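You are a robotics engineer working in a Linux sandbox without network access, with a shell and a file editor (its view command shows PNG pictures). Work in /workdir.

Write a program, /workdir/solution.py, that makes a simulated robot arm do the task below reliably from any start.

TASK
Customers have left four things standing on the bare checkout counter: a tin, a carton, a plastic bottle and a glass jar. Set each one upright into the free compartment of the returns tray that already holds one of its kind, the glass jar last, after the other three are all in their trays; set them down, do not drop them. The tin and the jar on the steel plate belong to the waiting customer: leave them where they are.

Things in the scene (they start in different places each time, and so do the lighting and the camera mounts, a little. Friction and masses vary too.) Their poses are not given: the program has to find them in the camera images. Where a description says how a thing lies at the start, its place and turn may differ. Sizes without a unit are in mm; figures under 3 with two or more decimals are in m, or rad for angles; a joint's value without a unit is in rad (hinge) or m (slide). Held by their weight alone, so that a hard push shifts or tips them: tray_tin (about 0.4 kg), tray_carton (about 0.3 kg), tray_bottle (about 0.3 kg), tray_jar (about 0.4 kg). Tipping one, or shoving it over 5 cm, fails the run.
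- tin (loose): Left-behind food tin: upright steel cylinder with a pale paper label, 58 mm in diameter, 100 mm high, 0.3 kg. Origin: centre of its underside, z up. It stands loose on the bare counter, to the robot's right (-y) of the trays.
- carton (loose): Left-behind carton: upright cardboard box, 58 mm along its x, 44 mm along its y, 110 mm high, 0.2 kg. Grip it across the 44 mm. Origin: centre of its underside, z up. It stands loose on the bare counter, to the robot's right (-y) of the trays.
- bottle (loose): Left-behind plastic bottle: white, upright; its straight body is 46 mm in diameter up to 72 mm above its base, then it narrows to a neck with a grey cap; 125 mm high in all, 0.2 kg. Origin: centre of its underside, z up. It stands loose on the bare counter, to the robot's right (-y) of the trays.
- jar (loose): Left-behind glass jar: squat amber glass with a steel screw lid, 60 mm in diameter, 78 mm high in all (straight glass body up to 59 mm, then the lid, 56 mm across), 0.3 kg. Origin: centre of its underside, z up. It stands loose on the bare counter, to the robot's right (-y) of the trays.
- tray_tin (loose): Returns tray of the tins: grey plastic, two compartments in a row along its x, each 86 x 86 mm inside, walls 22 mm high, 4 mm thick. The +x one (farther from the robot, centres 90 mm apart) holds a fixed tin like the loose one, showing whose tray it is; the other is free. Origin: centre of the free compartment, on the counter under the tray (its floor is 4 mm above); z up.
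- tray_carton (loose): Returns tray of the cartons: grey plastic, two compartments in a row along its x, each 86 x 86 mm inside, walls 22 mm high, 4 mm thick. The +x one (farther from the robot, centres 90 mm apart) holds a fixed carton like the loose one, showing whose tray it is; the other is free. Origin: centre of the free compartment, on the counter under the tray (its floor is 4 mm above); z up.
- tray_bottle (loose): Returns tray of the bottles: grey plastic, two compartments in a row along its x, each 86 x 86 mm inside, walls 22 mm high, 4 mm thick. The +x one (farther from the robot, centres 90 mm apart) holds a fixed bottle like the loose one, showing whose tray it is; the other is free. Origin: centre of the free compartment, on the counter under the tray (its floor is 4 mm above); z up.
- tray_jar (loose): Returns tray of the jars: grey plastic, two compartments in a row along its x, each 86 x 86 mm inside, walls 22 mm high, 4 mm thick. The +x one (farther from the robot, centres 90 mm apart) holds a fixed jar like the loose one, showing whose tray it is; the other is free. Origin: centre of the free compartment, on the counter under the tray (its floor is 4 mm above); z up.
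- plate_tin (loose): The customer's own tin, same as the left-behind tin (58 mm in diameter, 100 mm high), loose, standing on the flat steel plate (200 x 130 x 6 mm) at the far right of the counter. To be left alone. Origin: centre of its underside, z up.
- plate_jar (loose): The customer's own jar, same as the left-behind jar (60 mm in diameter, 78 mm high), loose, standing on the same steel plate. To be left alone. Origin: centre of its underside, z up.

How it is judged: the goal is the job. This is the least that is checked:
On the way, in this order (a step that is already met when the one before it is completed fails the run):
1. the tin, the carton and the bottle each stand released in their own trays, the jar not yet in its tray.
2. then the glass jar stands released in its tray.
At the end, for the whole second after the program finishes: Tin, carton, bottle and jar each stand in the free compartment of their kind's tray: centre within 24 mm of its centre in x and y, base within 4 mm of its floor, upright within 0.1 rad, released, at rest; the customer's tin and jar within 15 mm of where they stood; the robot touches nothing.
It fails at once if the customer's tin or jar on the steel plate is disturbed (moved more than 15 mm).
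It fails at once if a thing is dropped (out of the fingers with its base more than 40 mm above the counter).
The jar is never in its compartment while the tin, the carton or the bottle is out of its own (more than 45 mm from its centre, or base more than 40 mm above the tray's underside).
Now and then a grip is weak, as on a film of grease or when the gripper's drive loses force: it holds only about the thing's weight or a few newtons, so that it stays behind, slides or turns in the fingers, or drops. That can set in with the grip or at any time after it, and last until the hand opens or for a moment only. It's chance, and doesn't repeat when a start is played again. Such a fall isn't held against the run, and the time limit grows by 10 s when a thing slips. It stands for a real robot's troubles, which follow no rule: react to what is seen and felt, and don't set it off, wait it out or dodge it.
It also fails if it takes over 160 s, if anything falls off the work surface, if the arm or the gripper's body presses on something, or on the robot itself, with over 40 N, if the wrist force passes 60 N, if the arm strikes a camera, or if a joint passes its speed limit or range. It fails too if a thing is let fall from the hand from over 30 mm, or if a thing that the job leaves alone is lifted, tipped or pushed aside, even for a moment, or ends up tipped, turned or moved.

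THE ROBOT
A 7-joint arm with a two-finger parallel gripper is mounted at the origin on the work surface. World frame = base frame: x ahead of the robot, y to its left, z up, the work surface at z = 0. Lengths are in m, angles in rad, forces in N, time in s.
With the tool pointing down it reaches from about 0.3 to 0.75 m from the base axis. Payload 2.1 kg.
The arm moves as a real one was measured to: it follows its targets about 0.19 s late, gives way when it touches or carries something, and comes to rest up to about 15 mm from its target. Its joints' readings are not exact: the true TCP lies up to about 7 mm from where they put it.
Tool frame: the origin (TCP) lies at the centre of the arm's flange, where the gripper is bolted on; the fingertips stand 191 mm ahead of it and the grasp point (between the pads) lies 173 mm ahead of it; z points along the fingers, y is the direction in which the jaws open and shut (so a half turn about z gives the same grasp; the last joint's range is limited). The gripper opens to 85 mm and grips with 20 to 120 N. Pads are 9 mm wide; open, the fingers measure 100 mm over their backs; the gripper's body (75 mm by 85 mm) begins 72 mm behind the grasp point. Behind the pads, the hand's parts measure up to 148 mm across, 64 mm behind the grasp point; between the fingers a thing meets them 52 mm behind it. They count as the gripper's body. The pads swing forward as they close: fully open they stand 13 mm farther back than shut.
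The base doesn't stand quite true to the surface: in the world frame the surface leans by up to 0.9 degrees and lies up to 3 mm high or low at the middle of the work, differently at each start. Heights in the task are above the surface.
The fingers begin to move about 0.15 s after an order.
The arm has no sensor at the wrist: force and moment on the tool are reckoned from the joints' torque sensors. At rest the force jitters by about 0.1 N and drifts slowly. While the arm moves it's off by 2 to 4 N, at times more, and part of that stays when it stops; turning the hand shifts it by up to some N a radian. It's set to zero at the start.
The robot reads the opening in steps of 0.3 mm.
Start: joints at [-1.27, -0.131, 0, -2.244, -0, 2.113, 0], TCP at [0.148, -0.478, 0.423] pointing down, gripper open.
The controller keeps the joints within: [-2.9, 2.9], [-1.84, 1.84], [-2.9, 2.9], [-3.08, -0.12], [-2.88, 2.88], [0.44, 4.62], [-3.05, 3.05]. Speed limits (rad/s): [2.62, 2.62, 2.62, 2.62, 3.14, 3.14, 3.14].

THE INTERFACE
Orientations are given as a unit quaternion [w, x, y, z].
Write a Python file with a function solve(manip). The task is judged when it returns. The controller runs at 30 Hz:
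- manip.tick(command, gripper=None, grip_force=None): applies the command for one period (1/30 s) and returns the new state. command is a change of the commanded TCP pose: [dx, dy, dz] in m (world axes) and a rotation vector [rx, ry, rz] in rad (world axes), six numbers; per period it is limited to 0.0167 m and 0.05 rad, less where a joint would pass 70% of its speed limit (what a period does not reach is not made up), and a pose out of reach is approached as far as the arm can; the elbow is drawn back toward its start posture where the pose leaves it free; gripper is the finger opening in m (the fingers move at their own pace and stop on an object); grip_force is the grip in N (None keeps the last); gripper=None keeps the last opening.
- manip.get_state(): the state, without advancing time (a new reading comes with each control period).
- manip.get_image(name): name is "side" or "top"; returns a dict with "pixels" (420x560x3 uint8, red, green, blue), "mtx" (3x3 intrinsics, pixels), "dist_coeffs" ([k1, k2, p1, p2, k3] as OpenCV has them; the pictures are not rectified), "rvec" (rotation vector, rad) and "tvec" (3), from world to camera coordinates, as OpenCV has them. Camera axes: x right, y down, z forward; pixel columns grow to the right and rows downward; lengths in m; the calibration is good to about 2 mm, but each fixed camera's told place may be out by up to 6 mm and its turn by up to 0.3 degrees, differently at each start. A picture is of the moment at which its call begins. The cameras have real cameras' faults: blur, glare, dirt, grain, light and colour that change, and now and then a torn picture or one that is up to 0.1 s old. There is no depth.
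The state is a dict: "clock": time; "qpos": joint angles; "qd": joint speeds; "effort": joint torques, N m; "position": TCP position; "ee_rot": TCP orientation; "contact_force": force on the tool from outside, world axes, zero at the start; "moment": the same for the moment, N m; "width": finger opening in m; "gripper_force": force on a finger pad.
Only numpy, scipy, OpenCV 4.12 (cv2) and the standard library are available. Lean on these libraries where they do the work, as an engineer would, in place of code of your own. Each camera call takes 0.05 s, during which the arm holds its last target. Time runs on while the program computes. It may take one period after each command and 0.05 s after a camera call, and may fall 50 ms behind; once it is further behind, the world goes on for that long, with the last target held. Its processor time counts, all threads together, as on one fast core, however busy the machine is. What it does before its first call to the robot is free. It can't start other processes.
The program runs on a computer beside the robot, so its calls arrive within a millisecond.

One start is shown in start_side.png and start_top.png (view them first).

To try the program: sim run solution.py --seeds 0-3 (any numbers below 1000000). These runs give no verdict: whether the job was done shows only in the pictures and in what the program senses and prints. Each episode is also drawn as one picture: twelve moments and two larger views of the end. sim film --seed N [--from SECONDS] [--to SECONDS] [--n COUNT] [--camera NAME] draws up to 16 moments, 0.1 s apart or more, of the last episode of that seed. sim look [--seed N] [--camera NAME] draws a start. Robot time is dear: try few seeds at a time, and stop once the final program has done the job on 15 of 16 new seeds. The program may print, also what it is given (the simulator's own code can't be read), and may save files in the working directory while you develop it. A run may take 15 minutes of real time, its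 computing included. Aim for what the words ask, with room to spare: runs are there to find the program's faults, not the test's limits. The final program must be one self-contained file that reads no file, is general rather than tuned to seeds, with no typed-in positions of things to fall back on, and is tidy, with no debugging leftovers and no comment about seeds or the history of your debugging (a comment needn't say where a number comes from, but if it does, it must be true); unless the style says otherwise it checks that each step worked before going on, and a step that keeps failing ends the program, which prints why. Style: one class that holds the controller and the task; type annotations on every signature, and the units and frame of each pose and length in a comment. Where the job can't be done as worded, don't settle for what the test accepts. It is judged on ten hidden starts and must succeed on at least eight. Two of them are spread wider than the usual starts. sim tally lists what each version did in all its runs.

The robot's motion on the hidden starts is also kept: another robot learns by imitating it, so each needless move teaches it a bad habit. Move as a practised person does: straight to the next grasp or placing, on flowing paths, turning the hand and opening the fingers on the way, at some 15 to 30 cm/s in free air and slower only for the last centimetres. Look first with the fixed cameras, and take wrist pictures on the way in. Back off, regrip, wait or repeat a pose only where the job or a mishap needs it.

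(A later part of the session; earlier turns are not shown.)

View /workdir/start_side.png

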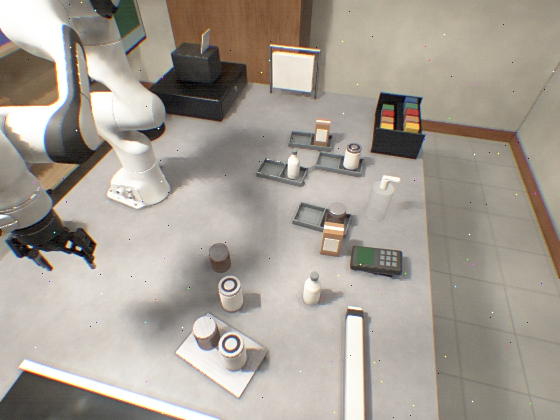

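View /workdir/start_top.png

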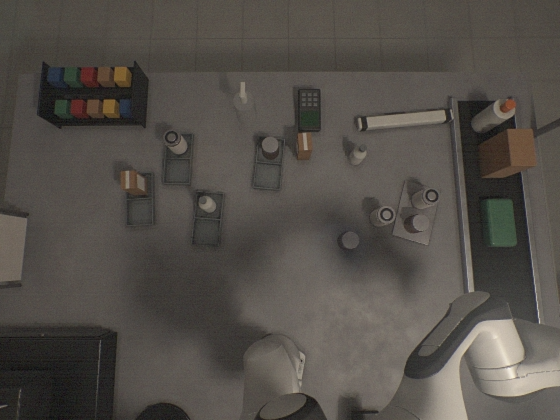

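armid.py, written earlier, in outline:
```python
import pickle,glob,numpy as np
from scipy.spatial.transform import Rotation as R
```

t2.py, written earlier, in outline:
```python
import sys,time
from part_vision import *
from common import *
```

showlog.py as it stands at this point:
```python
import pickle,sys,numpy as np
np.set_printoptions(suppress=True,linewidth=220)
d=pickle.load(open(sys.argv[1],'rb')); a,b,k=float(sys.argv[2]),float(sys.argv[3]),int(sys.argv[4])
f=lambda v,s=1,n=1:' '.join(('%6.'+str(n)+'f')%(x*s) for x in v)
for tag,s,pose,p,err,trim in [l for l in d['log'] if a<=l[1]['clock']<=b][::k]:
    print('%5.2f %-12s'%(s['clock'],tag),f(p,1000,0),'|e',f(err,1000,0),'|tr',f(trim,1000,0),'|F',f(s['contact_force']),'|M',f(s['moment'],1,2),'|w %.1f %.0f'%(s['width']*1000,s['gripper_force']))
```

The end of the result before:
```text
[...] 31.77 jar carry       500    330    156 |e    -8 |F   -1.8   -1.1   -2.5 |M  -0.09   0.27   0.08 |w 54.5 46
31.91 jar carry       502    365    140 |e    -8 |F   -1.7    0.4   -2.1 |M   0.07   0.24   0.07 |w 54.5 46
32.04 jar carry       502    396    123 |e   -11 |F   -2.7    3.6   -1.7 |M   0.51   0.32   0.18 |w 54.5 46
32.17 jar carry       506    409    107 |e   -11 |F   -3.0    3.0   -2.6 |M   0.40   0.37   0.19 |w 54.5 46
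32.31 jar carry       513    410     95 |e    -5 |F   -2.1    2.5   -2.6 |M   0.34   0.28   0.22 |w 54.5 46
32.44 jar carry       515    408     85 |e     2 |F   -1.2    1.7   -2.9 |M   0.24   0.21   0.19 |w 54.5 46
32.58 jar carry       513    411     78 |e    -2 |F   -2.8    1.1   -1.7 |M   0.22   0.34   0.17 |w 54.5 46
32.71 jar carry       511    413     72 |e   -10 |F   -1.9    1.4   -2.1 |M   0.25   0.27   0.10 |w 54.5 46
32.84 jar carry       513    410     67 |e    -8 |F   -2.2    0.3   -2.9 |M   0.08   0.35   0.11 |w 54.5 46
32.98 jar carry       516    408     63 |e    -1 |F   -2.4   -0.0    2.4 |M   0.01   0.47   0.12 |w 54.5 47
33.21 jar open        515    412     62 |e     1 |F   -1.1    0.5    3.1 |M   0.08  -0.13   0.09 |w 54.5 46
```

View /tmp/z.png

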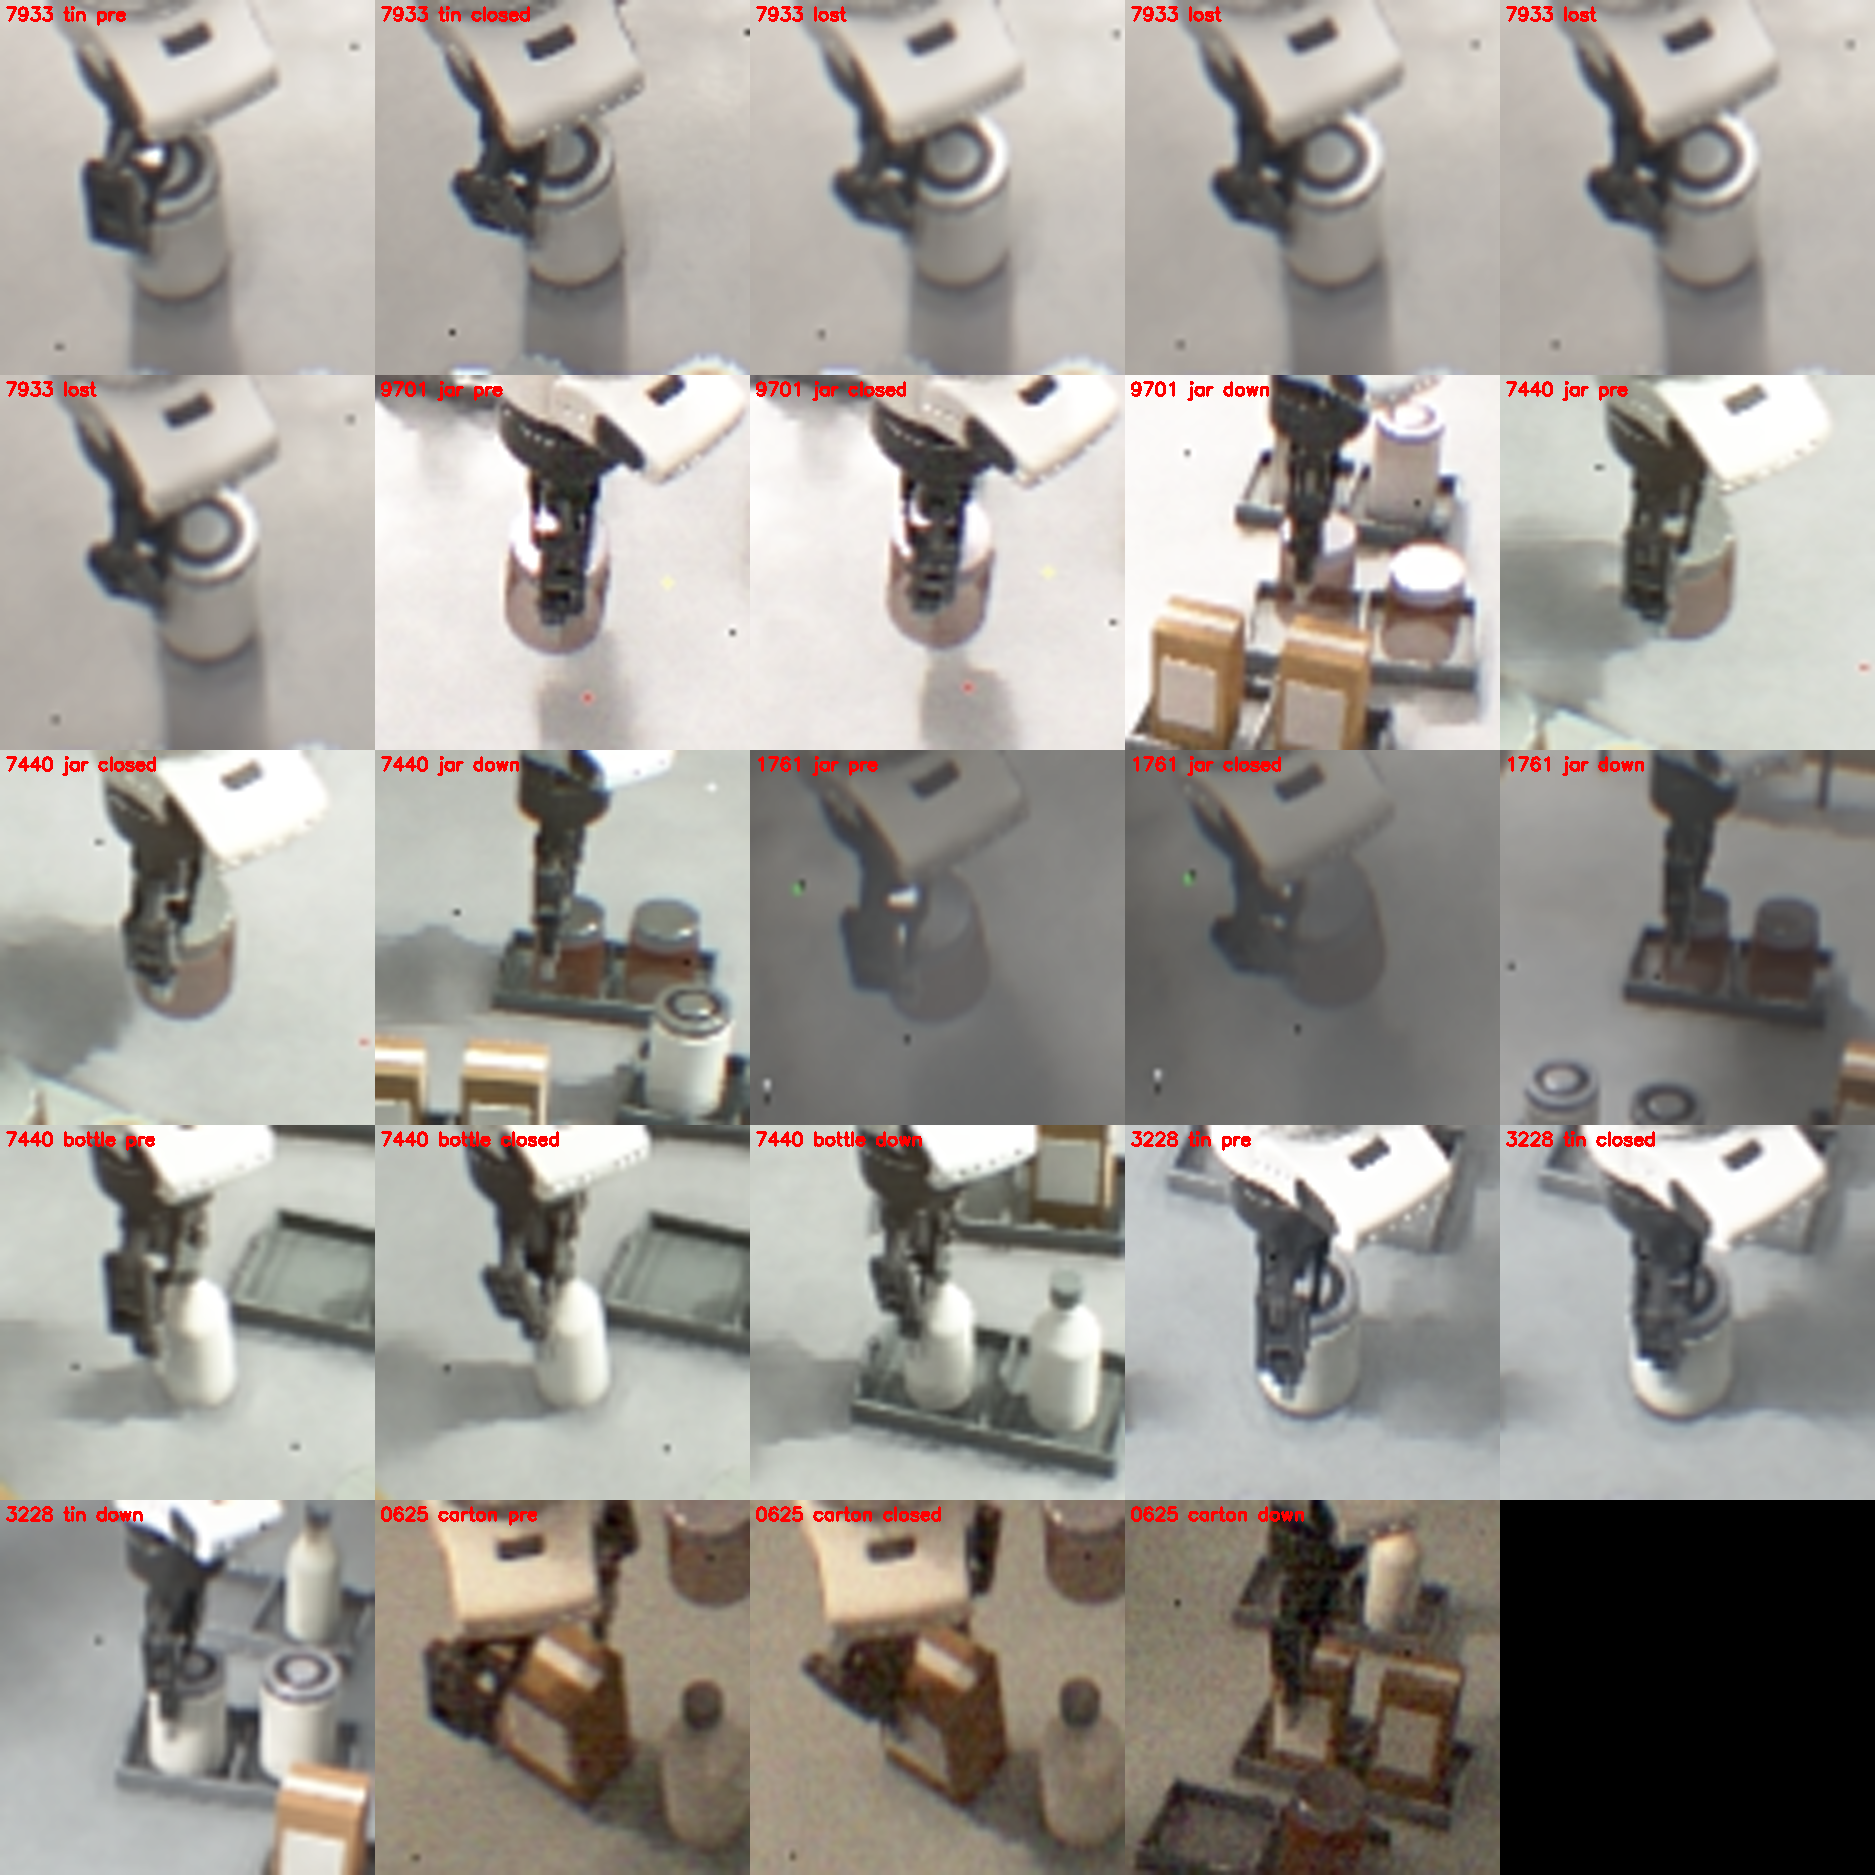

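```bash
cd /workdir; cat > armid2.py <<'E'
from armid import *
from scipy.optimize import least_squares
Q0=np.array([-1.27,-.131,0,-2.244,0,2.113,0])
data=[]
for f in ['17850228','18159701','18267933','17842880']:
    L=pickle.load(open('logs/%s.pkl'%f,'rb'))['log'][:700]
    Q=np.array([l[1]['qpos'] for l in L]);t=np.array([l[1]['clock'] for l in L]);QT=[]
    for i,(tag,s,pose,_,_,trim) in enumerate(L):
        rot=R.from_rotvec(trim[3:])*R.from_euler('xyz',[np.pi,pose[4],pose[3]]); p=pose[:3]+trim[:3]-rot.apply([0,0,.173])
        q=Q[min(i+6,len(L)-1)].copy()
        for _ in range(2):
            T,J=fk(q); q+=np.linalg.pinv(J)@np.r_[p-T[:3,3],(rot*R.from_matrix(T[:3,:3]).inv()).as_rotvec()]
        QT.append(q)
    data.append((t,Q,np.array(QT)))
h=1/120
def sim(x,t,Q,QT):
    tau,fr,m,d=x.reshape(4,7); ts=np.arange(t[0],t[-1],h); tc=t-1/30
    U=np.column_stack([np.interp(ts-d[j],tc+1/60,QT[:,j]) for j in range(7)]); q=Q[0].copy();v=np.zeros(7);o=[]
    for u in U:
        o.append(q); v=v+h*(u-q)/m; v=np.sign(v)*np.maximum(0,abs(v)-h*fr/m)/(1+h*tau/m); q=q+h*v
    o=np.array(o); return np.column_stack([np.interp(t,ts,o[:,j]) for j in range(7)])-Q
x0=np.r_[[.15]*7,[.005]*7,[.008]*7,[.05]*7]
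f=lambda x:np.vstack([sim(x,*d) for d in data]).ravel()
sp=np.tile(np.tile(np.eye(7),(1,4)),(len(f(x0))//7,1))
r=least_squares(f,x0,jac_sparsity=sp,bounds=(np.r_[[.01]*7,[0]*7,[.001]*7,[0]*7],1),x_scale=x0,diff_step=1e-2,max_nfev=25)
print(r.x.reshape(4,7), r.fun.reshape(-1,7).std(0)); np.save('armx.npy',r.x)
E
OMP_NUM_THREADS=1 python3 armid2.py
```

```bash
cd /workdir; cat > hand0.py <<'E'
from t2 import *
import glob
# y0,z0,y1,z1,half thickness,x0,x1 (mm; z from the flange)
BARS=[(46.5,176,47.5,135,3.5,-4.5,4.5),(48,140,52,118,6,-7,7),(50,120,68,109,6,-8,8),(68,109,62,62,6,-14,14),(62,62,31,65,5,-7,7),(13,72,50,115,5,13,19),(13,72,50,115,5,-19,-13)]
def bars():
    o=[]
    for y0,z0,y1,z1,h,x0,x1 in BARS:
        a,b=np.array([y0,z0]),np.array([y1,z1]);d=(b-a)/np.linalg.norm(b-a);n=np.array([-d[1],d[0]])
        for s in(-1,1): o.append([(x,s*p[0],p[1]) for x in(x0,x1) for p in(a-d*h*.6+n*h,a-d*h*.6-n*h,b+d*h*.6+n*h,b+d*h*.6-n*h)])
    o.append([(x,y,z) for x in(-18,18) for y,z in((-35,60),(35,60),(15,88),(-15,88))])
    return np.array(o)/1000
B=bars()
def measure(fr,s,err,S=4):
    v=make_view([fr],err); r=Rotation.from_quat(s['ee_rot'],scalar_first=True).as_matrix()
    px=project(v,s['position']+B@r.T); c=np.round(project(v,s['position']+r[:,2]*.12)); n=48
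    mask=np.zeros((2*n*S,2*n*S),np.uint8)
    for p in px: cv2.fillConvexPoly(mask,cv2.convexHull(np.int32(np.round(((p-c+n+.5)*S-.5)*16))),255,shift=4)
    a=np.linspace(0,6.28,16); body=np.array([(.05*np.cos(t),.05*np.sin(t),z) for t in a for z in(0,.06)])
    ex=np.zeros_like(mask); cv2.fillConvexPoly(ex,cv2.convexHull(np.int32((project(v,s['position']+body@r.T)-c+n+.5)*S)),255)
    m=cv2.GaussianBlur(mask.astype(np.float32)/255,(0,0),S*.7)
    w=(cv2.dilate(mask,np.ones((4*S+1,4*S+1)))>0)&(ex==0)
    M=6; L=cv2.getRectSubPix(v.light,(2*(n+M),2*(n+M)),tuple(c-.5)); L=cv2.resize(L,None,fx=S,fy=S,interpolation=cv2.INTER_LINEAR)
    sc=cv2.matchTemplate(-L,m,cv2.TM_CCOEFF_NORMED,mask=w.astype(np.float32)); _,mx,_,loc=cv2.minMaxLoc(sc); sh=np.array(loc)/S-M
    im=cv2.resize(cv2.getRectSubPix(np.ascontiguousarray(fr['pixels'][...,::-1]),(2*n,2*n),tuple(c-.5+sh)),None,fx=S,fy=S,interpolation=cv2.INTER_CUBIC)
    im=np.clip(im*(170/np.median(im)),0,255).astype(np.uint8)
    cv2.drawContours(im,cv2.findContours(mask&~ex,cv2.RETR_LIST,cv2.CHAIN_APPROX_NONE)[0],-1,(0,0,255),1)
    g=s['position']+r[:,2]*.14; mm=np.linalg.norm(g-v.eye)/332*1000
    return sh*mm,mx,im
if __name__=='__main__':
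    ims=[]
    log,pics=pickle.load(open('probe.pkl','rb'))
    for j in (0,1,3,4,5):
        s,S,T=pics[j]; sh,mx,im=measure(S[0],s,np.zeros(6)); ims.append(im); print(sh,mx)
    for i,f in enumerate(sorted(glob.glob('logs/*.pkl'))):
        d=pickle.load(open(f,'rb')); row=[]
        for n,s,S,T in [('start',d['log'][0][1],d['frames']['side'][0],0)]+[p for p in d['pics'] if 'pre' in p[0]]:
            sh,mx,im=measure(S,s,d['errors'][1]); row.append('%5.1f %5.1f (%.2f)'%(*sh,mx))
            if i<4: ims.append(im)
        print(f,' | '.join(row))
    cv2.imwrite('/tmp/z.png',np.vstack([np.hstack(ims[j:j+5]) for j in range(0,len(ims),5)]))
E
python3 hand0.py
```

View /tmp/z.png

```text
[[0.1349 0.2418 0.1404 0.1641 0.1449 0.1636 0.1615]
 [0.0033 0.0065 0.002  0.0209 0.0194 0.02   0.0212]
 [0.0043 0.0204 0.0144 0.0026 0.0015 0.0118 0.0096]
 [0.0705 0.0415 0.0436 0.1024 0.0685 0.0429 0.0383]] [0.0058 0.0079 0.0064 0.0092 0.0042 0.0098 0.0062]
```

```text
[-0.78  6.66] 0.5942642092704773
[-1.96  4.31] 0.5864958763122559
[-4.34  1.86] 0.6743379235267639
[-5.14  1.93] 0.7038005590438843
[-3.74  3.74] 0.7700068354606628
logs/17842880.pkl  12.9  -0.6 (0.55) |   2.3  -1.5 (0.76) |   0.7  -0.7 (0.70) |   2.6  -4.6 (0.72) |   0.0   0.8 (0.63)
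logs/17846084.pkl   3.2  -4.5 (0.67) |  -3.1   0.8 (0.69) |  -6.3  -2.1 (0.69) |  -2.0  -4.6 (0.65) |  -5.9   4.4 (0.73)
logs/17850228.pkl   5.1   0.6 (0.62) |   0.7   1.4 (0.66) |  -0.7   2.7 (0.66) |  -0.8   1.5 (0.68) |  -3.2   4.1 (0.65)
logs/18133968.pkl   4.9  -3.7 (0.59) |  -4.2   2.1 (0.70) |  -3.6  -3.6 (0.62) |  -2.0  -2.0 (0.67) |  -4.7  -2.7 (0.77)
logs/18140625.pkl   0.0   2.0 (0.69) |  -7.3   2.9 (0.64) |  -6.3   1.4 (0.71) |  -4.8   2.0 (0.71) |  -5.4   3.9 (0.76)
logs/18145256.pkl   5.8  -0.6 (0.68) |  -2.2   0.7 (0.64) |  -2.7   0.0 (0.67) |   0.0  -2.6 (0.69) |  -4.5   2.2 (0.70)
logs/18159701.pkl   0.6  -1.3 (0.64) |  -3.6   1.4 (0.72) |  -7.1  -3.2 (0.59) |  -3.3  -2.7 (0.62) |   0.0  17.5 (0.67)
logs/18267933.pkl   7.8  -0.7 (0.65) |  -2.2  -2.2 (0.67) |  -2.2  -2.2 (0.72) |   0.7  -3.5 (0.70)
logs/18277440.pkl   0.6   1.9 (0.62) |  -6.2   3.9 (0.70) |  -5.8   0.7 (0.78) |  -7.1   0.7 (0.64) |  -7.2   2.9 (0.73)
logs/18283228.pkl  -0.7  -0.7 (0.71) |  -5.3   3.8 (0.72) |  -5.1   2.9 (0.74) |  -6.5   0.7 (0.67) |  -6.8   2.1 (0.75)
logs/18301761.pkl   5.3  -3.3 (0.69) |  -1.5   3.9 (0.78) |  -3.8  -3.0 (0.74) |  -1.4  -2.8 (0.58) |  -2.8  -2.1 (0.72)
```

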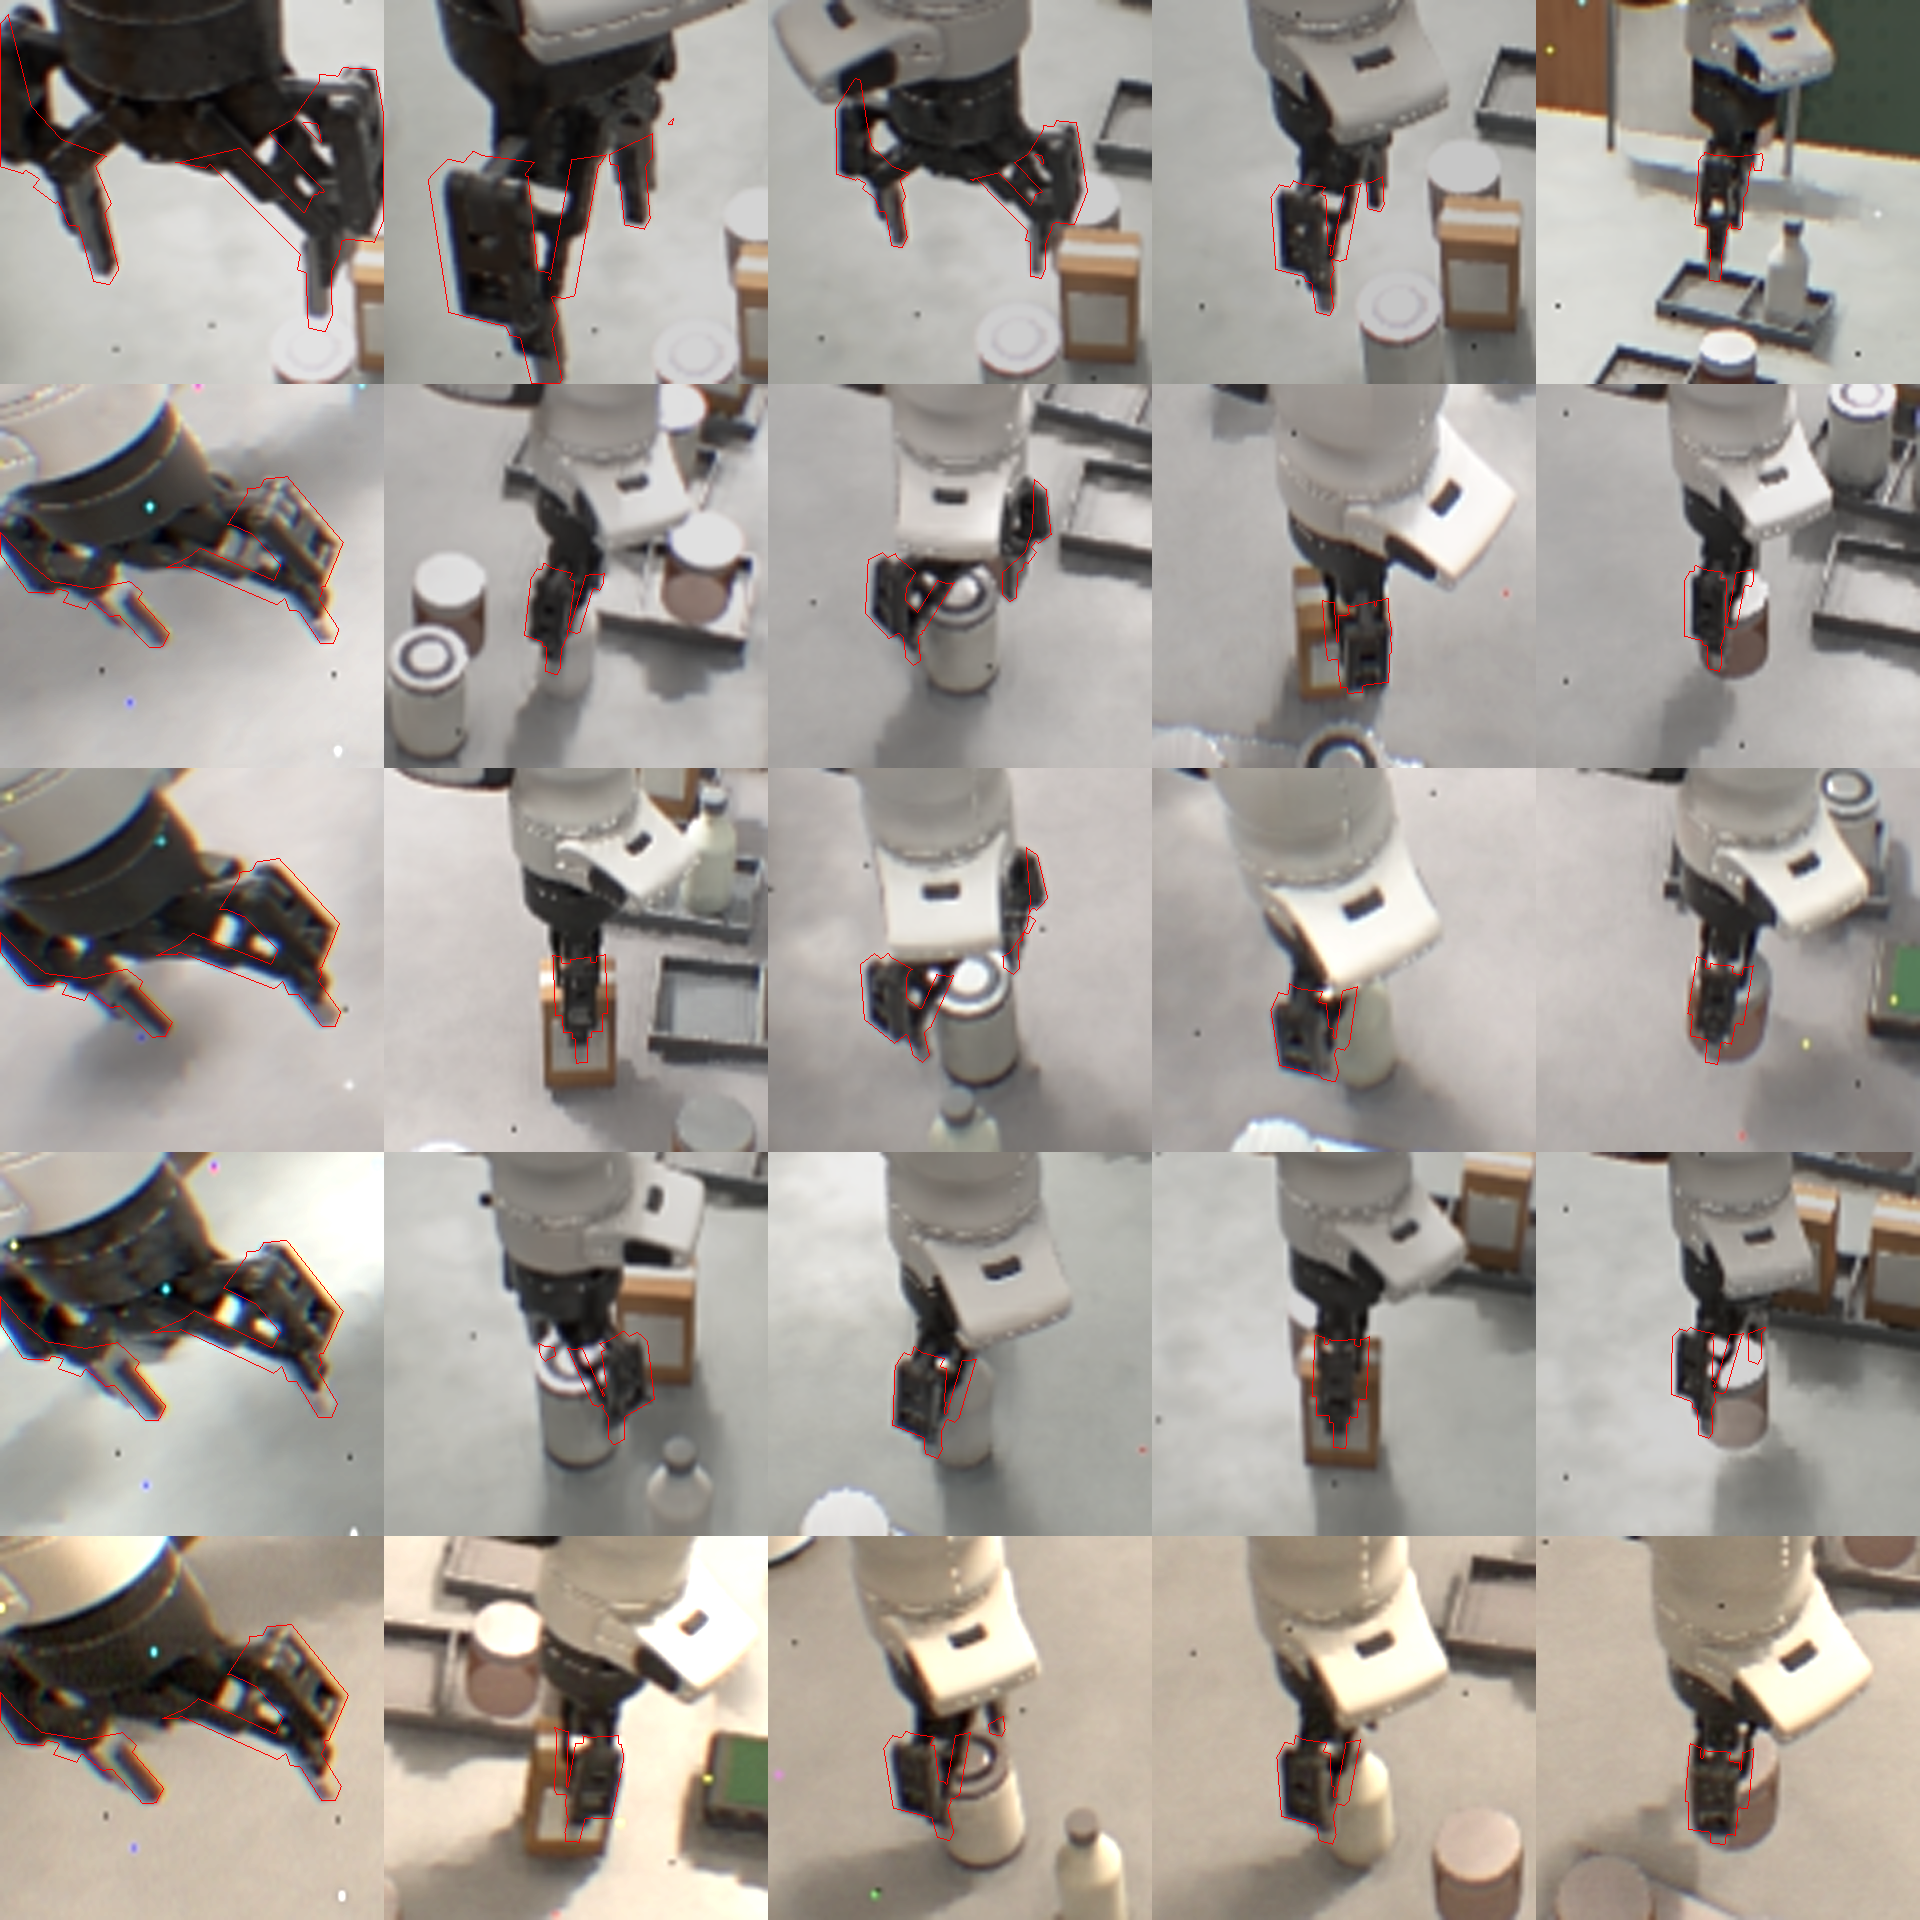

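```bash
cd /workdir; cat > part_servo.py <<'E'

DH=[(0,.333,0),(0,0,-np.pi/2),(0,.316,np.pi/2),(.0825,0,np.pi/2),(-.0825,.384,-np.pi/2),(0,0,np.pi/2),(.088,.107,np.pi/2)]
def fk(q):
    T=np.eye(4);Z=[];O=[]
    for (a,d,al),t in zip(DH,q):
        c,s,ca,sa=np.cos(t),np.sin(t),np.cos(al),np.sin(al)
        T=T@np.array([[c,-s,0,a],[s*ca,c*ca,-sa,-d*sa],[s*sa,c*sa,ca,d*ca],[0,0,0,1]]);Z.append(T[:3,2]);O.append(T[:3,3])
    Z=np.array(Z);return T,np.vstack([np.cross(Z,T[:3,3]-np.array(O)).T,Z.T])
TAU=np.array([.172,.23,.16,.235,.13,.327,.18]);FR=np.array([.003,.007,.002,.005,.019,.004,.013])
class S2(Sorter):
    def step(self, pose, trim=True):
        kp,ki,ff,fr,D=self.cfg
        prev=self.pose; self.pose = pose; self.hist.append(pose)
        p, r = self.hand(); late = self.hist[7-D]
        err = np.r_[late[:3] - p, (Rotation.from_matrix(hand_rot(late)) * r.inv()).as_rotvec()]
        v=np.linalg.norm((self.hist[1]-self.hist[0])[:2])*30; g=1/(1+(v/.05)**2)
        self.I=np.clip(self.I+PERIOD*(g*ki*err-(1-g)*3*self.I),-.02,.02)
        self.trim=self.I+kp*err
        rot = Rotation.from_rotvec(self.trim[3:]) * Rotation.from_matrix(hand_rot(pose))
        t = pose[:3] + self.trim[:3] - rot.apply([0, 0, GRASP_DEPTH])
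        J=fk(self.state['qpos'])[1]; qd=np.linalg.pinv(J)@np.r_[(pose-prev)[:3],0,0,(pose-prev)[3]]*30
        self.fr+=(np.sign(qd)*FR-self.fr)*np.minimum(.5,np.abs(qd)/30/.003)
        x=J@(ff*(TAU-D/30+.02)*qd+fr*self.fr); d=t+x[:3]-self.tcp; rot=Rotation.from_rotvec(x[3:])*rot
        w = (rot * self.tcp_rot.inv()).as_rotvec()
        d *= min(1, 0.016 / (np.linalg.norm(d) + 1e-9)); w *= min(1, 0.048 / (np.linalg.norm(w) + 1e-9))
        self.tcp += d; self.tcp_rot = Rotation.from_rotvec(w) * self.tcp_rot
        self.state = self.m.tick(np.r_[d, w], gripper=self.opening, grip_force=40)
        self.log.append((self.tag, self.state, pose, self.hand()[0], err, self.trim.copy(), d))
def solve(m):
    import pickle
    s=S2(m); s.fr=np.zeros(7); np.set_printoptions(suppress=True)
    G=[np.array(p) for p in [(.46,-.3,.17,.6,0),(.6,.2,.17,0,0),(.62,-.15,.17,-.3,0),(.44,.35,.17,0,0)]]
    s.cfg=(0,0,0,0,7); s.move([(raised(G[3],.06),FAST),(G[3],NEAR)])
    for cfg in [(0,0,0,0,7),(.35,2,0,0,7),(0,2,1,0,7),(0,2,1,1,7),(.35,2,1,0,7),(.35,2,1,.7,7),(.35,2,1,.7,6)]:
        s.cfg=cfg; o=[]; n0=len(s.log)
        for g in G:
            n=len(s.log); s.move([(raised(s.pose,.08),NEAR),(raised(g,.08),FAST),(raised(g,.015),NEAR),(g,.06)])
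            for _ in range(8): s.step(g)
            P=np.array([l[3] for l in s.log[n:]]); i=np.flatnonzero(P[:,2]>g[2]+.03)[-1]
            o.append((gap(P[i],g),np.hypot(*(P[i:,:2]-g[:2]).T).max(),gap(P[-1],g),P[-1,2]-g[2],np.hypot(*s.log[-1][4][3:5])))
        E=np.array([l[4] for l in s.log[n0:]]); Dd=np.array([l[6] for l in s.log[n0:]])
        print(cfg,'max err',(np.abs(E).max(0)*1000).round(),'jerk %.2f'%(np.abs(np.diff(Dd,axis=0)).mean()*1000)); print((np.array(o).T*1000).round(1).tolist())
    pickle.dump(dict(log=[l[:6] for l in s.log]),open('servo.pkl','wb'))
E
cat part_vision.py part_v1.py part_servo.py > dev.py; sim run dev.py --seeds 1
```

```bash
cd /workdir; cat > hand1.py <<'E'
import hand0,glob
from hand0 import *
S=[]
log,pics=pickle.load(open('probe.pkl','rb'))
for j in (3,4,5,6,7): S.append((pics[j][1][0],pics[j][0],np.zeros(6)))
for f in sorted(glob.glob('logs/*.pkl'))[:6]:
    d=pickle.load(open(f,'rb')); S+=[(p[2],p[1],d['errors'][1]) for p in d['pics'] if 'pre' in p[0]][:2]+[(d['frames']['side'][0],d['log'][0][1],d['errors'][1])]
V={id(s[0]):make_view([s[0]],s[2]) for s in S}; hand0.make_view=lambda fr,e:V[id(fr[0])]
x=np.array([48,138, 51,118,6,7, 67,108,61,63,6,13, 13,72,50,113,4.5,12,17, 5,7.])
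def setx(x):
    hand0.BARS[:]=[(46.5,176,x[0],x[1],3.5,-4.5,4.5),(x[0],x[1],x[2],x[3],x[4],-x[5],x[5]),(x[2],x[3],x[6],x[7],x[4],-x[5],x[5]),(x[6],x[7],x[8],x[9],x[10],-x[11],x[11]),(x[8],x[9],31,65,x[19],-x[20],x[20]),(*x[12:19],),(*x[12:17],-x[18],-x[17])]; hand0.B=bars()
def f(x): setx(x); return np.mean([measure(*s,S=3)[1] for s in S])
b=f(x)
for st in(3,2,1):
    for i in range(len(x)):
        for d in(st,-st):
            y=x.copy();y[i]+=d;c=f(y)
            if c>b+.0005: b=c;x=y;break
    print(b,x)
setx(x)
for f in sorted(glob.glob('logs/*.pkl')):
    d=pickle.load(open(f,'rb')); hand0.make_view=make_view; print(f,' | '.join('%5.1f %5.1f (%.2f)'%(*r[0],r[1]) for r in [measure(p[2],p[1],d['errors'][1]) for p in d['pics'] if 'pre' in p[0]]))
res=pickle.load(open('res1.pkl','rb')); print(np.mean([e for T,s,e in res.values()],0)*1000,np.std([e for T,s,e in res.values()],0)*1000)
E
OMP_NUM_THREADS=1 python3 hand1.py
```

```text
seed 1: ran (116.03 s)
  peaks (forces smoothed over 0.04 s; joint_speed as a share of its limit): {'wrist_N': 1.76, 'joint_speed': 0.3}
  printed:
    (0, 0, 0, 0, 7) max err [17. 12.  8. 23. 25. 20.] jerk 0.11
    [[0.8, 2.8, 2.3, 0.7], [0.9, 2.8, 2.3, 0.9], [0.6, 0.7, 1.5, 0.5], [1.0, 0.8, 1.0, 0.9], [22.4, 18.9, 20.9, 21.6]]
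    (0.35, 2, 0, 0, 7) max err [12. 10.  8. 23. 22. 16.] jerk 0.14
    [[2.3, 0.7, 2.2, 2.2], [3.0, 3.3, 2.8, 2.9], [1.2, 1.5, 1.3, 1.1], [0.5, 0.6, 1.1, 0.8], [4.7, 3.7, 4.0, 4.0]]
    (0, 2, 1, 0, 7) max err [11. 12.  9. 28. 41. 21.] jerk 0.13
    [[6.1, 5.7, 5.7, 6.0], [6.1, 5.7, 5.7, 6.0], [1.3, 0.4, 0.7, 1.3], [-0.8, -0.1, -0.1, -0.4], [19.3, 17.3, 17.6, 18.6]]
    (0, 2, 1, 1, 7) max err [10. 11.  7. 16. 26. 20.] jerk 0.16
    [[5.7, 5.5, 6.3, 5.6], [5.7, 5.5, 6.3, 5.6], [1.7, 1.2, 1.5, 1.8], [-1.0, -0.5, -0.3, -0.5], [20.2, 18.0, 17.8, 18.8]]
    (0.35, 2, 1, 0, 7) max err [10. 12.  9. 23. 32. 16.] jerk 0.16
    [[5.3, 5.4, 5.9, 5.0], [5.3, 5.4, 5.9, 5.0], [0.9, 0.6, 0.9, 1.0], [0.8, 1.0, 1.3, 1.0], [11.3, 10.4, 10.6, 10.7]]
    (0.35, 2, 1, 0.7, 7) max err [10. 11.  4. 15. 26. 16.] jerk 0.16
    [[5.3, 5.2, 5.3, 5.0], [5.3, 5.2, 5.3, 5.0], [1.5, 1.4, 1.5, 1.6], [0.3, 0.4, 0.7, 0.5], [11.9, 11.3, 11.0, 11.3]]
    (0.35, 2, 1, 0.7, 6) max err [ 9. 10.  5. 16. 22. 15.] jerk 0.16
    [[5.6, 5.9, 5.7, 5.3], [5.6, 5.9, 5.7, 5.3], [1.7, 1.7, 1.5, 1.8], [0.4, 0.6, 0.7, 0.6], [11.7, 11.1, 10.7, 11.2]]
seed 1 drawn, picture: /workdir/pics/film_37_1.png
1 run
```

```text
0.7779740198798801 [ 51.  141.   48.  115.    6.    7.   67.  108.   58.   66.    6.   13.   16.   72.   53.  110.    7.5   9.   14.    2.    4. ]
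0.7914230020149894 [ 51.  141.   50.  115.    4.    7.   67.  106.   60.   66.    6.   13.   14.   74.   51.  108.    9.5   9.   14.    2.    4. ]
0.7942888814470043 [ 51.  141.   50.  115.    4.    7.   67.  107.   60.   67.    6.   12.   14.   74.   51.  108.   10.5   9.   14.    2.    4. ]
logs/17842880.pkl   2.3   0.0 (0.88) |   2.2   0.0 (0.84) |   3.3  -2.6 (0.77) |   1.6   1.6 (0.77)
logs/17846084.pkl  -3.9   0.0 (0.81) |  -4.9  -1.4 (0.84) |  -3.3  -2.6 (0.80) |  -6.6   5.2 (0.80)
logs/17850228.pkl  -0.7   4.3 (0.68) |  -1.4   3.4 (0.86) |  -1.5   9.8 (0.77) |  -2.4   4.9 (0.75)
logs/18133968.pkl  -4.2   4.2 (0.75) |  -2.1  -2.1 (0.82) |  -2.7  -1.3 (0.85) |  -4.7  -0.7 (0.81)
logs/18140625.pkl  -7.3   4.4 (0.78) |  -5.6   2.1 (0.84) |  -6.1   2.7 (0.82) |  -6.2   4.6 (0.83)
logs/18145256.pkl  -2.2   2.2 (0.77) |  -2.7   0.7 (0.78) |  -2.0  -1.3 (0.81) |  -3.7   3.7 (0.80)
logs/18159701.pkl  -5.0   1.4 (0.85) |  -5.2   1.9 (0.73) |  -4.7  -0.7 (0.73) |  -5.1   5.8 (0.78)
logs/18267933.pkl  -2.2  -2.2 (0.80) |  -2.2  -1.4 (0.86) |   0.0  -0.7 (0.83)
logs/18277440.pkl  -7.0   3.9 (0.78) |  -7.2   2.9 (0.84) |  -7.1   0.0 (0.82) |  -7.2   2.9 (0.82)
logs/18283228.pkl  -4.5   3.0 (0.84) |  -4.3   4.3 (0.82) |  -5.0   2.9 (0.82) |  -6.2   4.1 (0.82)
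logs/18301761.pkl  -2.3   3.9 (0.83) |  -3.0  -3.0 (0.78) |  -1.4  -1.4 (0.70) |  -2.1   0.0 (0.77)
[[-0.32 -0.01  0.09 -0.58  0.05  0.81]
 [ 0.32  0.01 -0.28  0.04 -0.14 -0.98]] [[1.14 1.23 1.22 0.86 1.06 1.35]
 [1.14 1.22 1.64 1.14 0.84 1.42]]
```

```bash
cd /workdir; cat > t4.py <<'E'
from t2 import *
import glob,itertools
for f in sorted(glob.glob('logs/*.pkl')):
    d=pickle.load(open(f,'rb')); T={k:Thing(*v) for k,v in d['T'].items()}; done=[]; o=[]
    for tag,g in itertools.groupby(d['log'],lambda l:l[0]):
        g=list(g); F=np.array([l[1]['gripper_force'] for l in g]); W=np.array([l[1]['width'] for l in g])*1000
        if 'carry' in tag and (np.ptp(F)>3 or np.ptp(W)>.4): i=np.abs(np.diff(F)).argmax(); print('   ',tag,F[max(0,i-2):i+8].round(),W[max(0,i-2):i+8].round(1))
        if tag=='bottle close': o.append('bottleFz %.0f'%(max(l[1]['contact_force'][2] for l in g)))
    for n,s,S,Tp in d['pics']:
        k=n.split()[0]
        if 'closed' in n and done:
            V=[make_view([x],e) for x,e in zip((Tp,S),d['errors'])]; t=T['tray_'+done[-1]]
            sc=lambda k:[round(refine([v],Thing(k,t.pos+UP*.004,t.rot),.012,.2).match,2) for v in V]
            V0=[make_view(d['frames'][c][:1],e) for c,e in zip(('top','side'),d['errors'])]
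            a=sc(done[-1]); V=V0; o.append('%s %s (empty %s)'%(done[-1],a,sc(done[-1])))
        if 'down' in n: done.append(k)
    print(f[5:-4],*o)
E
OMP_NUM_THREADS=1 python3 t4.py
```

```text
17842880 bottleFz 20 bottle [0.35, 0.39] (empty [0.18, 0.13]) tin [0.82, 0.51] (empty [0.2, 0.18]) carton [0.75, 0.57] (empty [0.29, 0.16])
17846084 bottleFz 20 carton [0.83, 0.77] (empty [0.35, 0.12]) tin [0.88, 0.74] (empty [0.32, 0.21]) bottle [0.71, 0.11] (empty [0.24, 0.13])
17850228 bottleFz 25 tin [0.76, 0.62] (empty [0.29, 0.06]) bottle [0.51, 0.38] (empty [0.28, 0.18]) carton [0.59, 0.48] (empty [0.26, 0.1])
    jar carry [47. 47. 47. 53. 47. 48. 47.] [58.4 58.4 58.4 58.4 58.4 58.4 58.4]
18133968 bottleFz 19 carton [0.79, 0.71] (empty [0.39, 0.01]) tin [0.89, 0.56] (empty [0.4, 0.18]) bottle [0.53, 0.42] (empty [0.28, 0.08])
18140625 bottleFz 10 tin [0.9, 0.49] (empty [0.4, 0.11]) carton [0.84, 0.56] (empty [0.45, 0.19]) bottle [0.69, 0.44] (empty [0.26, 0.06])
    jar carry [45. 45. 49. 45. 46. 45. 46. 46.] [57.8 57.8 57.8 57.8 57.8 57.8 57.8 57.8]
18145256 bottleFz 25 tin [0.79, 0.42] (empty [0.25, 0.15]) carton [0.75, 0.77] (empty [0.29, 0.13]) bottle [0.59, 0.52] (empty [0.19, 0.1])
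    bottle carry [42. 42. 42. 47. 42. 42. 43. 42.] [43.1 43.1 43.1 43.1 43.1 43.1 43.1 43.1]
18159701 bottleFz 25 bottle [0.73, 0.08] (empty [0.29, 0.18]) carton [0.84, 0.6] (empty [0.33, 0.16]) tin [0.81, 0.28] (empty [0.11, 0.07])
    carton carry [ 6.  6.  6. 46. 41. 41. 41. 41. 41. 41.] [43.9 43.9 43.9 43.1 43.1 43.1 43.1 43.1 43.1 43.1]
18267933 bottleFz 13 carton [0.81, 0.67] (empty [0.25, 0.23]) bottle [0.4, 0.34] (empty [0.17, 0.08])
    jar carry [46. 46. 46. 32. 46. 46. 46. 46. 46. 46.] [58.1 58.1 58.1 55.  54.5 54.5 54.5 54.5 54.5 54.5]
18277440 bottleFz 2 bottle [0.73, 0.58] (empty [0.38, 0.15]) tin [0.84, 0.58] (empty [0.21, 0.21]) carton [0.8, 0.11] (empty [0.29, 0.11])
    tin carry [44. 44. 43. 49. 49. 49. 49. 49. 49. 49.] [56.7 56.7 56.7 55.6 55.6 55.6 55.6 55.6 55.6 55.6]
    jar carry [46. 46. 52. 46. 46. 46. 46.] [57.8 57.8 57.8 57.8 57.8 57.8 57.8]
18283228 bottleFz 16 carton [0.83, 0.79] (empty [0.23, 0.24]) tin [0.89, 0.6] (empty [0.38, 0.21]) bottle [0.76, 0.54] (empty [0.27, 0.09])
18301761 bottleFz 23 bottle [0.76, 0.61] (empty [0.23, 0.2]) tin [0.85, 0.07] (empty [0.31, 0.12]) carton [0.78, 0.7] (empty [0.26, 0.23])
```

```bash
cd /workdir; python3 showlog.py logs/18267933.pkl 3.9 8.6 1 | awk '{print $1,$3,$(NF-6),$(NF-1),$NF}' | awk 'NR%4==0' | head -40 | tr '\n' ';'; python3 - <<'E'
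s=open('part_servo.py').read()
s=s[:s.index('def solve')]+'''
def solve(m):
    s=S2(m); s.fr=np.zeros(7); np.set_printoptions(suppress=True); s.cfg=(.35,2,0,0,7)
    views=[make_view([m.get_image(c) for _ in range(3)],np.zeros(6)) for c in('top','side')]
    T,sf,er=reconcile(views,identify(views)); b=T['bottle']
    g=np.r_[b.pos+[.003,0,0],0,0]
    s.move([(raised(g,.18),FAST),(raised(g,.12),NEAR)])
    for h in (.092,.086,.082,.078,.074,.070,.066):
        hit=s.move([(raised(g,h),.03)],guard=6)
        for _ in range(10): s.step(s.pose)
        z=s.hand()[0][2]-b.pos[2]; f0=s.state['contact_force'][2]; s.opening=0; n=len(s.log)
        for _ in range(20): s.step(s.pose)
        print(h,hit,'z %.1f'%(z*1000),[(round(l[1]['width']*1000),round(l[1]['contact_force'][2]-f0)) for l in s.log[n+9:n+20]],s.state['width'],s.state['gripper_force'])
        s.opening=.085
        for _ in range(16): s.step(s.pose)
        if hit: break
'''
open('part_b.py','w').write(s)
E
cat part_vision.py part_v1.py part_b.py > dev.py; sim run dev.py --seeds 6
```

```text
4.12 close |M 85.1 0;4.26 close |M 79.0 0;4.39 close |M 59.2 0;4.53 close |M 43.1 41;4.76 carry |M 43.4 22;4.89 carry |M 43.9 6;5.03 carry |M 43.9 6;5.16 carry |M 43.1 41;5.29 carry |M 43.1 41;5.42 carry |M 43.1 41;5.56 carry |M 43.1 41;5.69 carry |M 43.1 41;5.83 carry |M 43.1 41;5.96 carry |M 43.1 41;6.09 carry |M 43.1 41;6.22 carry |M 43.1 41;6.36 carry |M 43.1 41;6.49 carry |M 43.1 41;6.62 carry |M 43.1 41;6.76 carry |M 43.1 41;6.89 carry |M 43.1 41;7.03 carry |M 43.1 41;7.16 carry |M 43.1 41;7.29 carry |M 43.1 41;7.42 carry |M 43.1 41;7.56 carry |M 43.1 41;7.69 carry |M 43.1 41;7.83 carry |M 43.1 41;7.96 carry |M 43.1 41;8.09 carry |M 43.1 41;8.22 carry |M 43.1 41;8.36 carry |M 43.1 41;8.49 carry |M 43.1 42;seed 6: ran (20.96 s, 0.16 s of it while the program computed)
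  peaks (forces smoothed over 0.04 s; joint_speed as a share of its limit): {'wrist_N': 6.61, 'joint_speed': 0.17}
  printed:
    0.092 False z 91.9 [(59, 0), (54, 0), (49, 0), (44, 15), (42, 0), (42, -1), (42, -2), (42, 6), (42, 1), (42, 0), (42, 1)] 0.042255999999999995 41.39939736487577
    0.086 False z 85.8 [(59, 0), (54, 0), (49, 0), (44, 14), (43, 0), (43, -1), (43, 0), (43, 2), (43, 2), (43, 2), (43, 1)] 0.042811999999999996 42.98100106359925
    0.082 False z 81.7 [(59, 0), (54, 0), (49, 0), (44, 19), (43, -1), (43, -2), (43, -2), (43, 2), (43, 0), (43, 0), (43, 0)] 0.043089999999999996 42.60870535956201
    0.078 False z 77.7 [(59, 0), (54, 0), (49, 0), (44, 21), (43, 0), (43, -1), (43, -2), (43, 5), (43, 1), (43, 1), (43, 1)] 0.043368 42.31575680368678
    0.074 False z 73.8 [(59, 0), (54, 0), (49, 0), (44, 23), (44, 0), (44, -1), (44, -1), (44, 0), (44, 1), (44, 2), (44, 2)] 0.043646 42.18142832814756
    0.07 False z 69.7 [(59, 0), (54, 0), (49, 0), (44, 21), (44, -1), (44, -2), (44, -2), (44, 1), (44, 1), (44, 1), (44, 1)] 0.043646 42.07409931595233
    0.066 False z 65.7 [(59, 0), (54, 0), (49, 0), (44, 23), (44, 0), (44, -1), (44, -1), (44, 1), (44, 1), (44, 1), (44, 2)] 0.043924 42.14842012679604
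seed 6 drawn, picture: /workdir/pics/film_38_6.png
1 run
```

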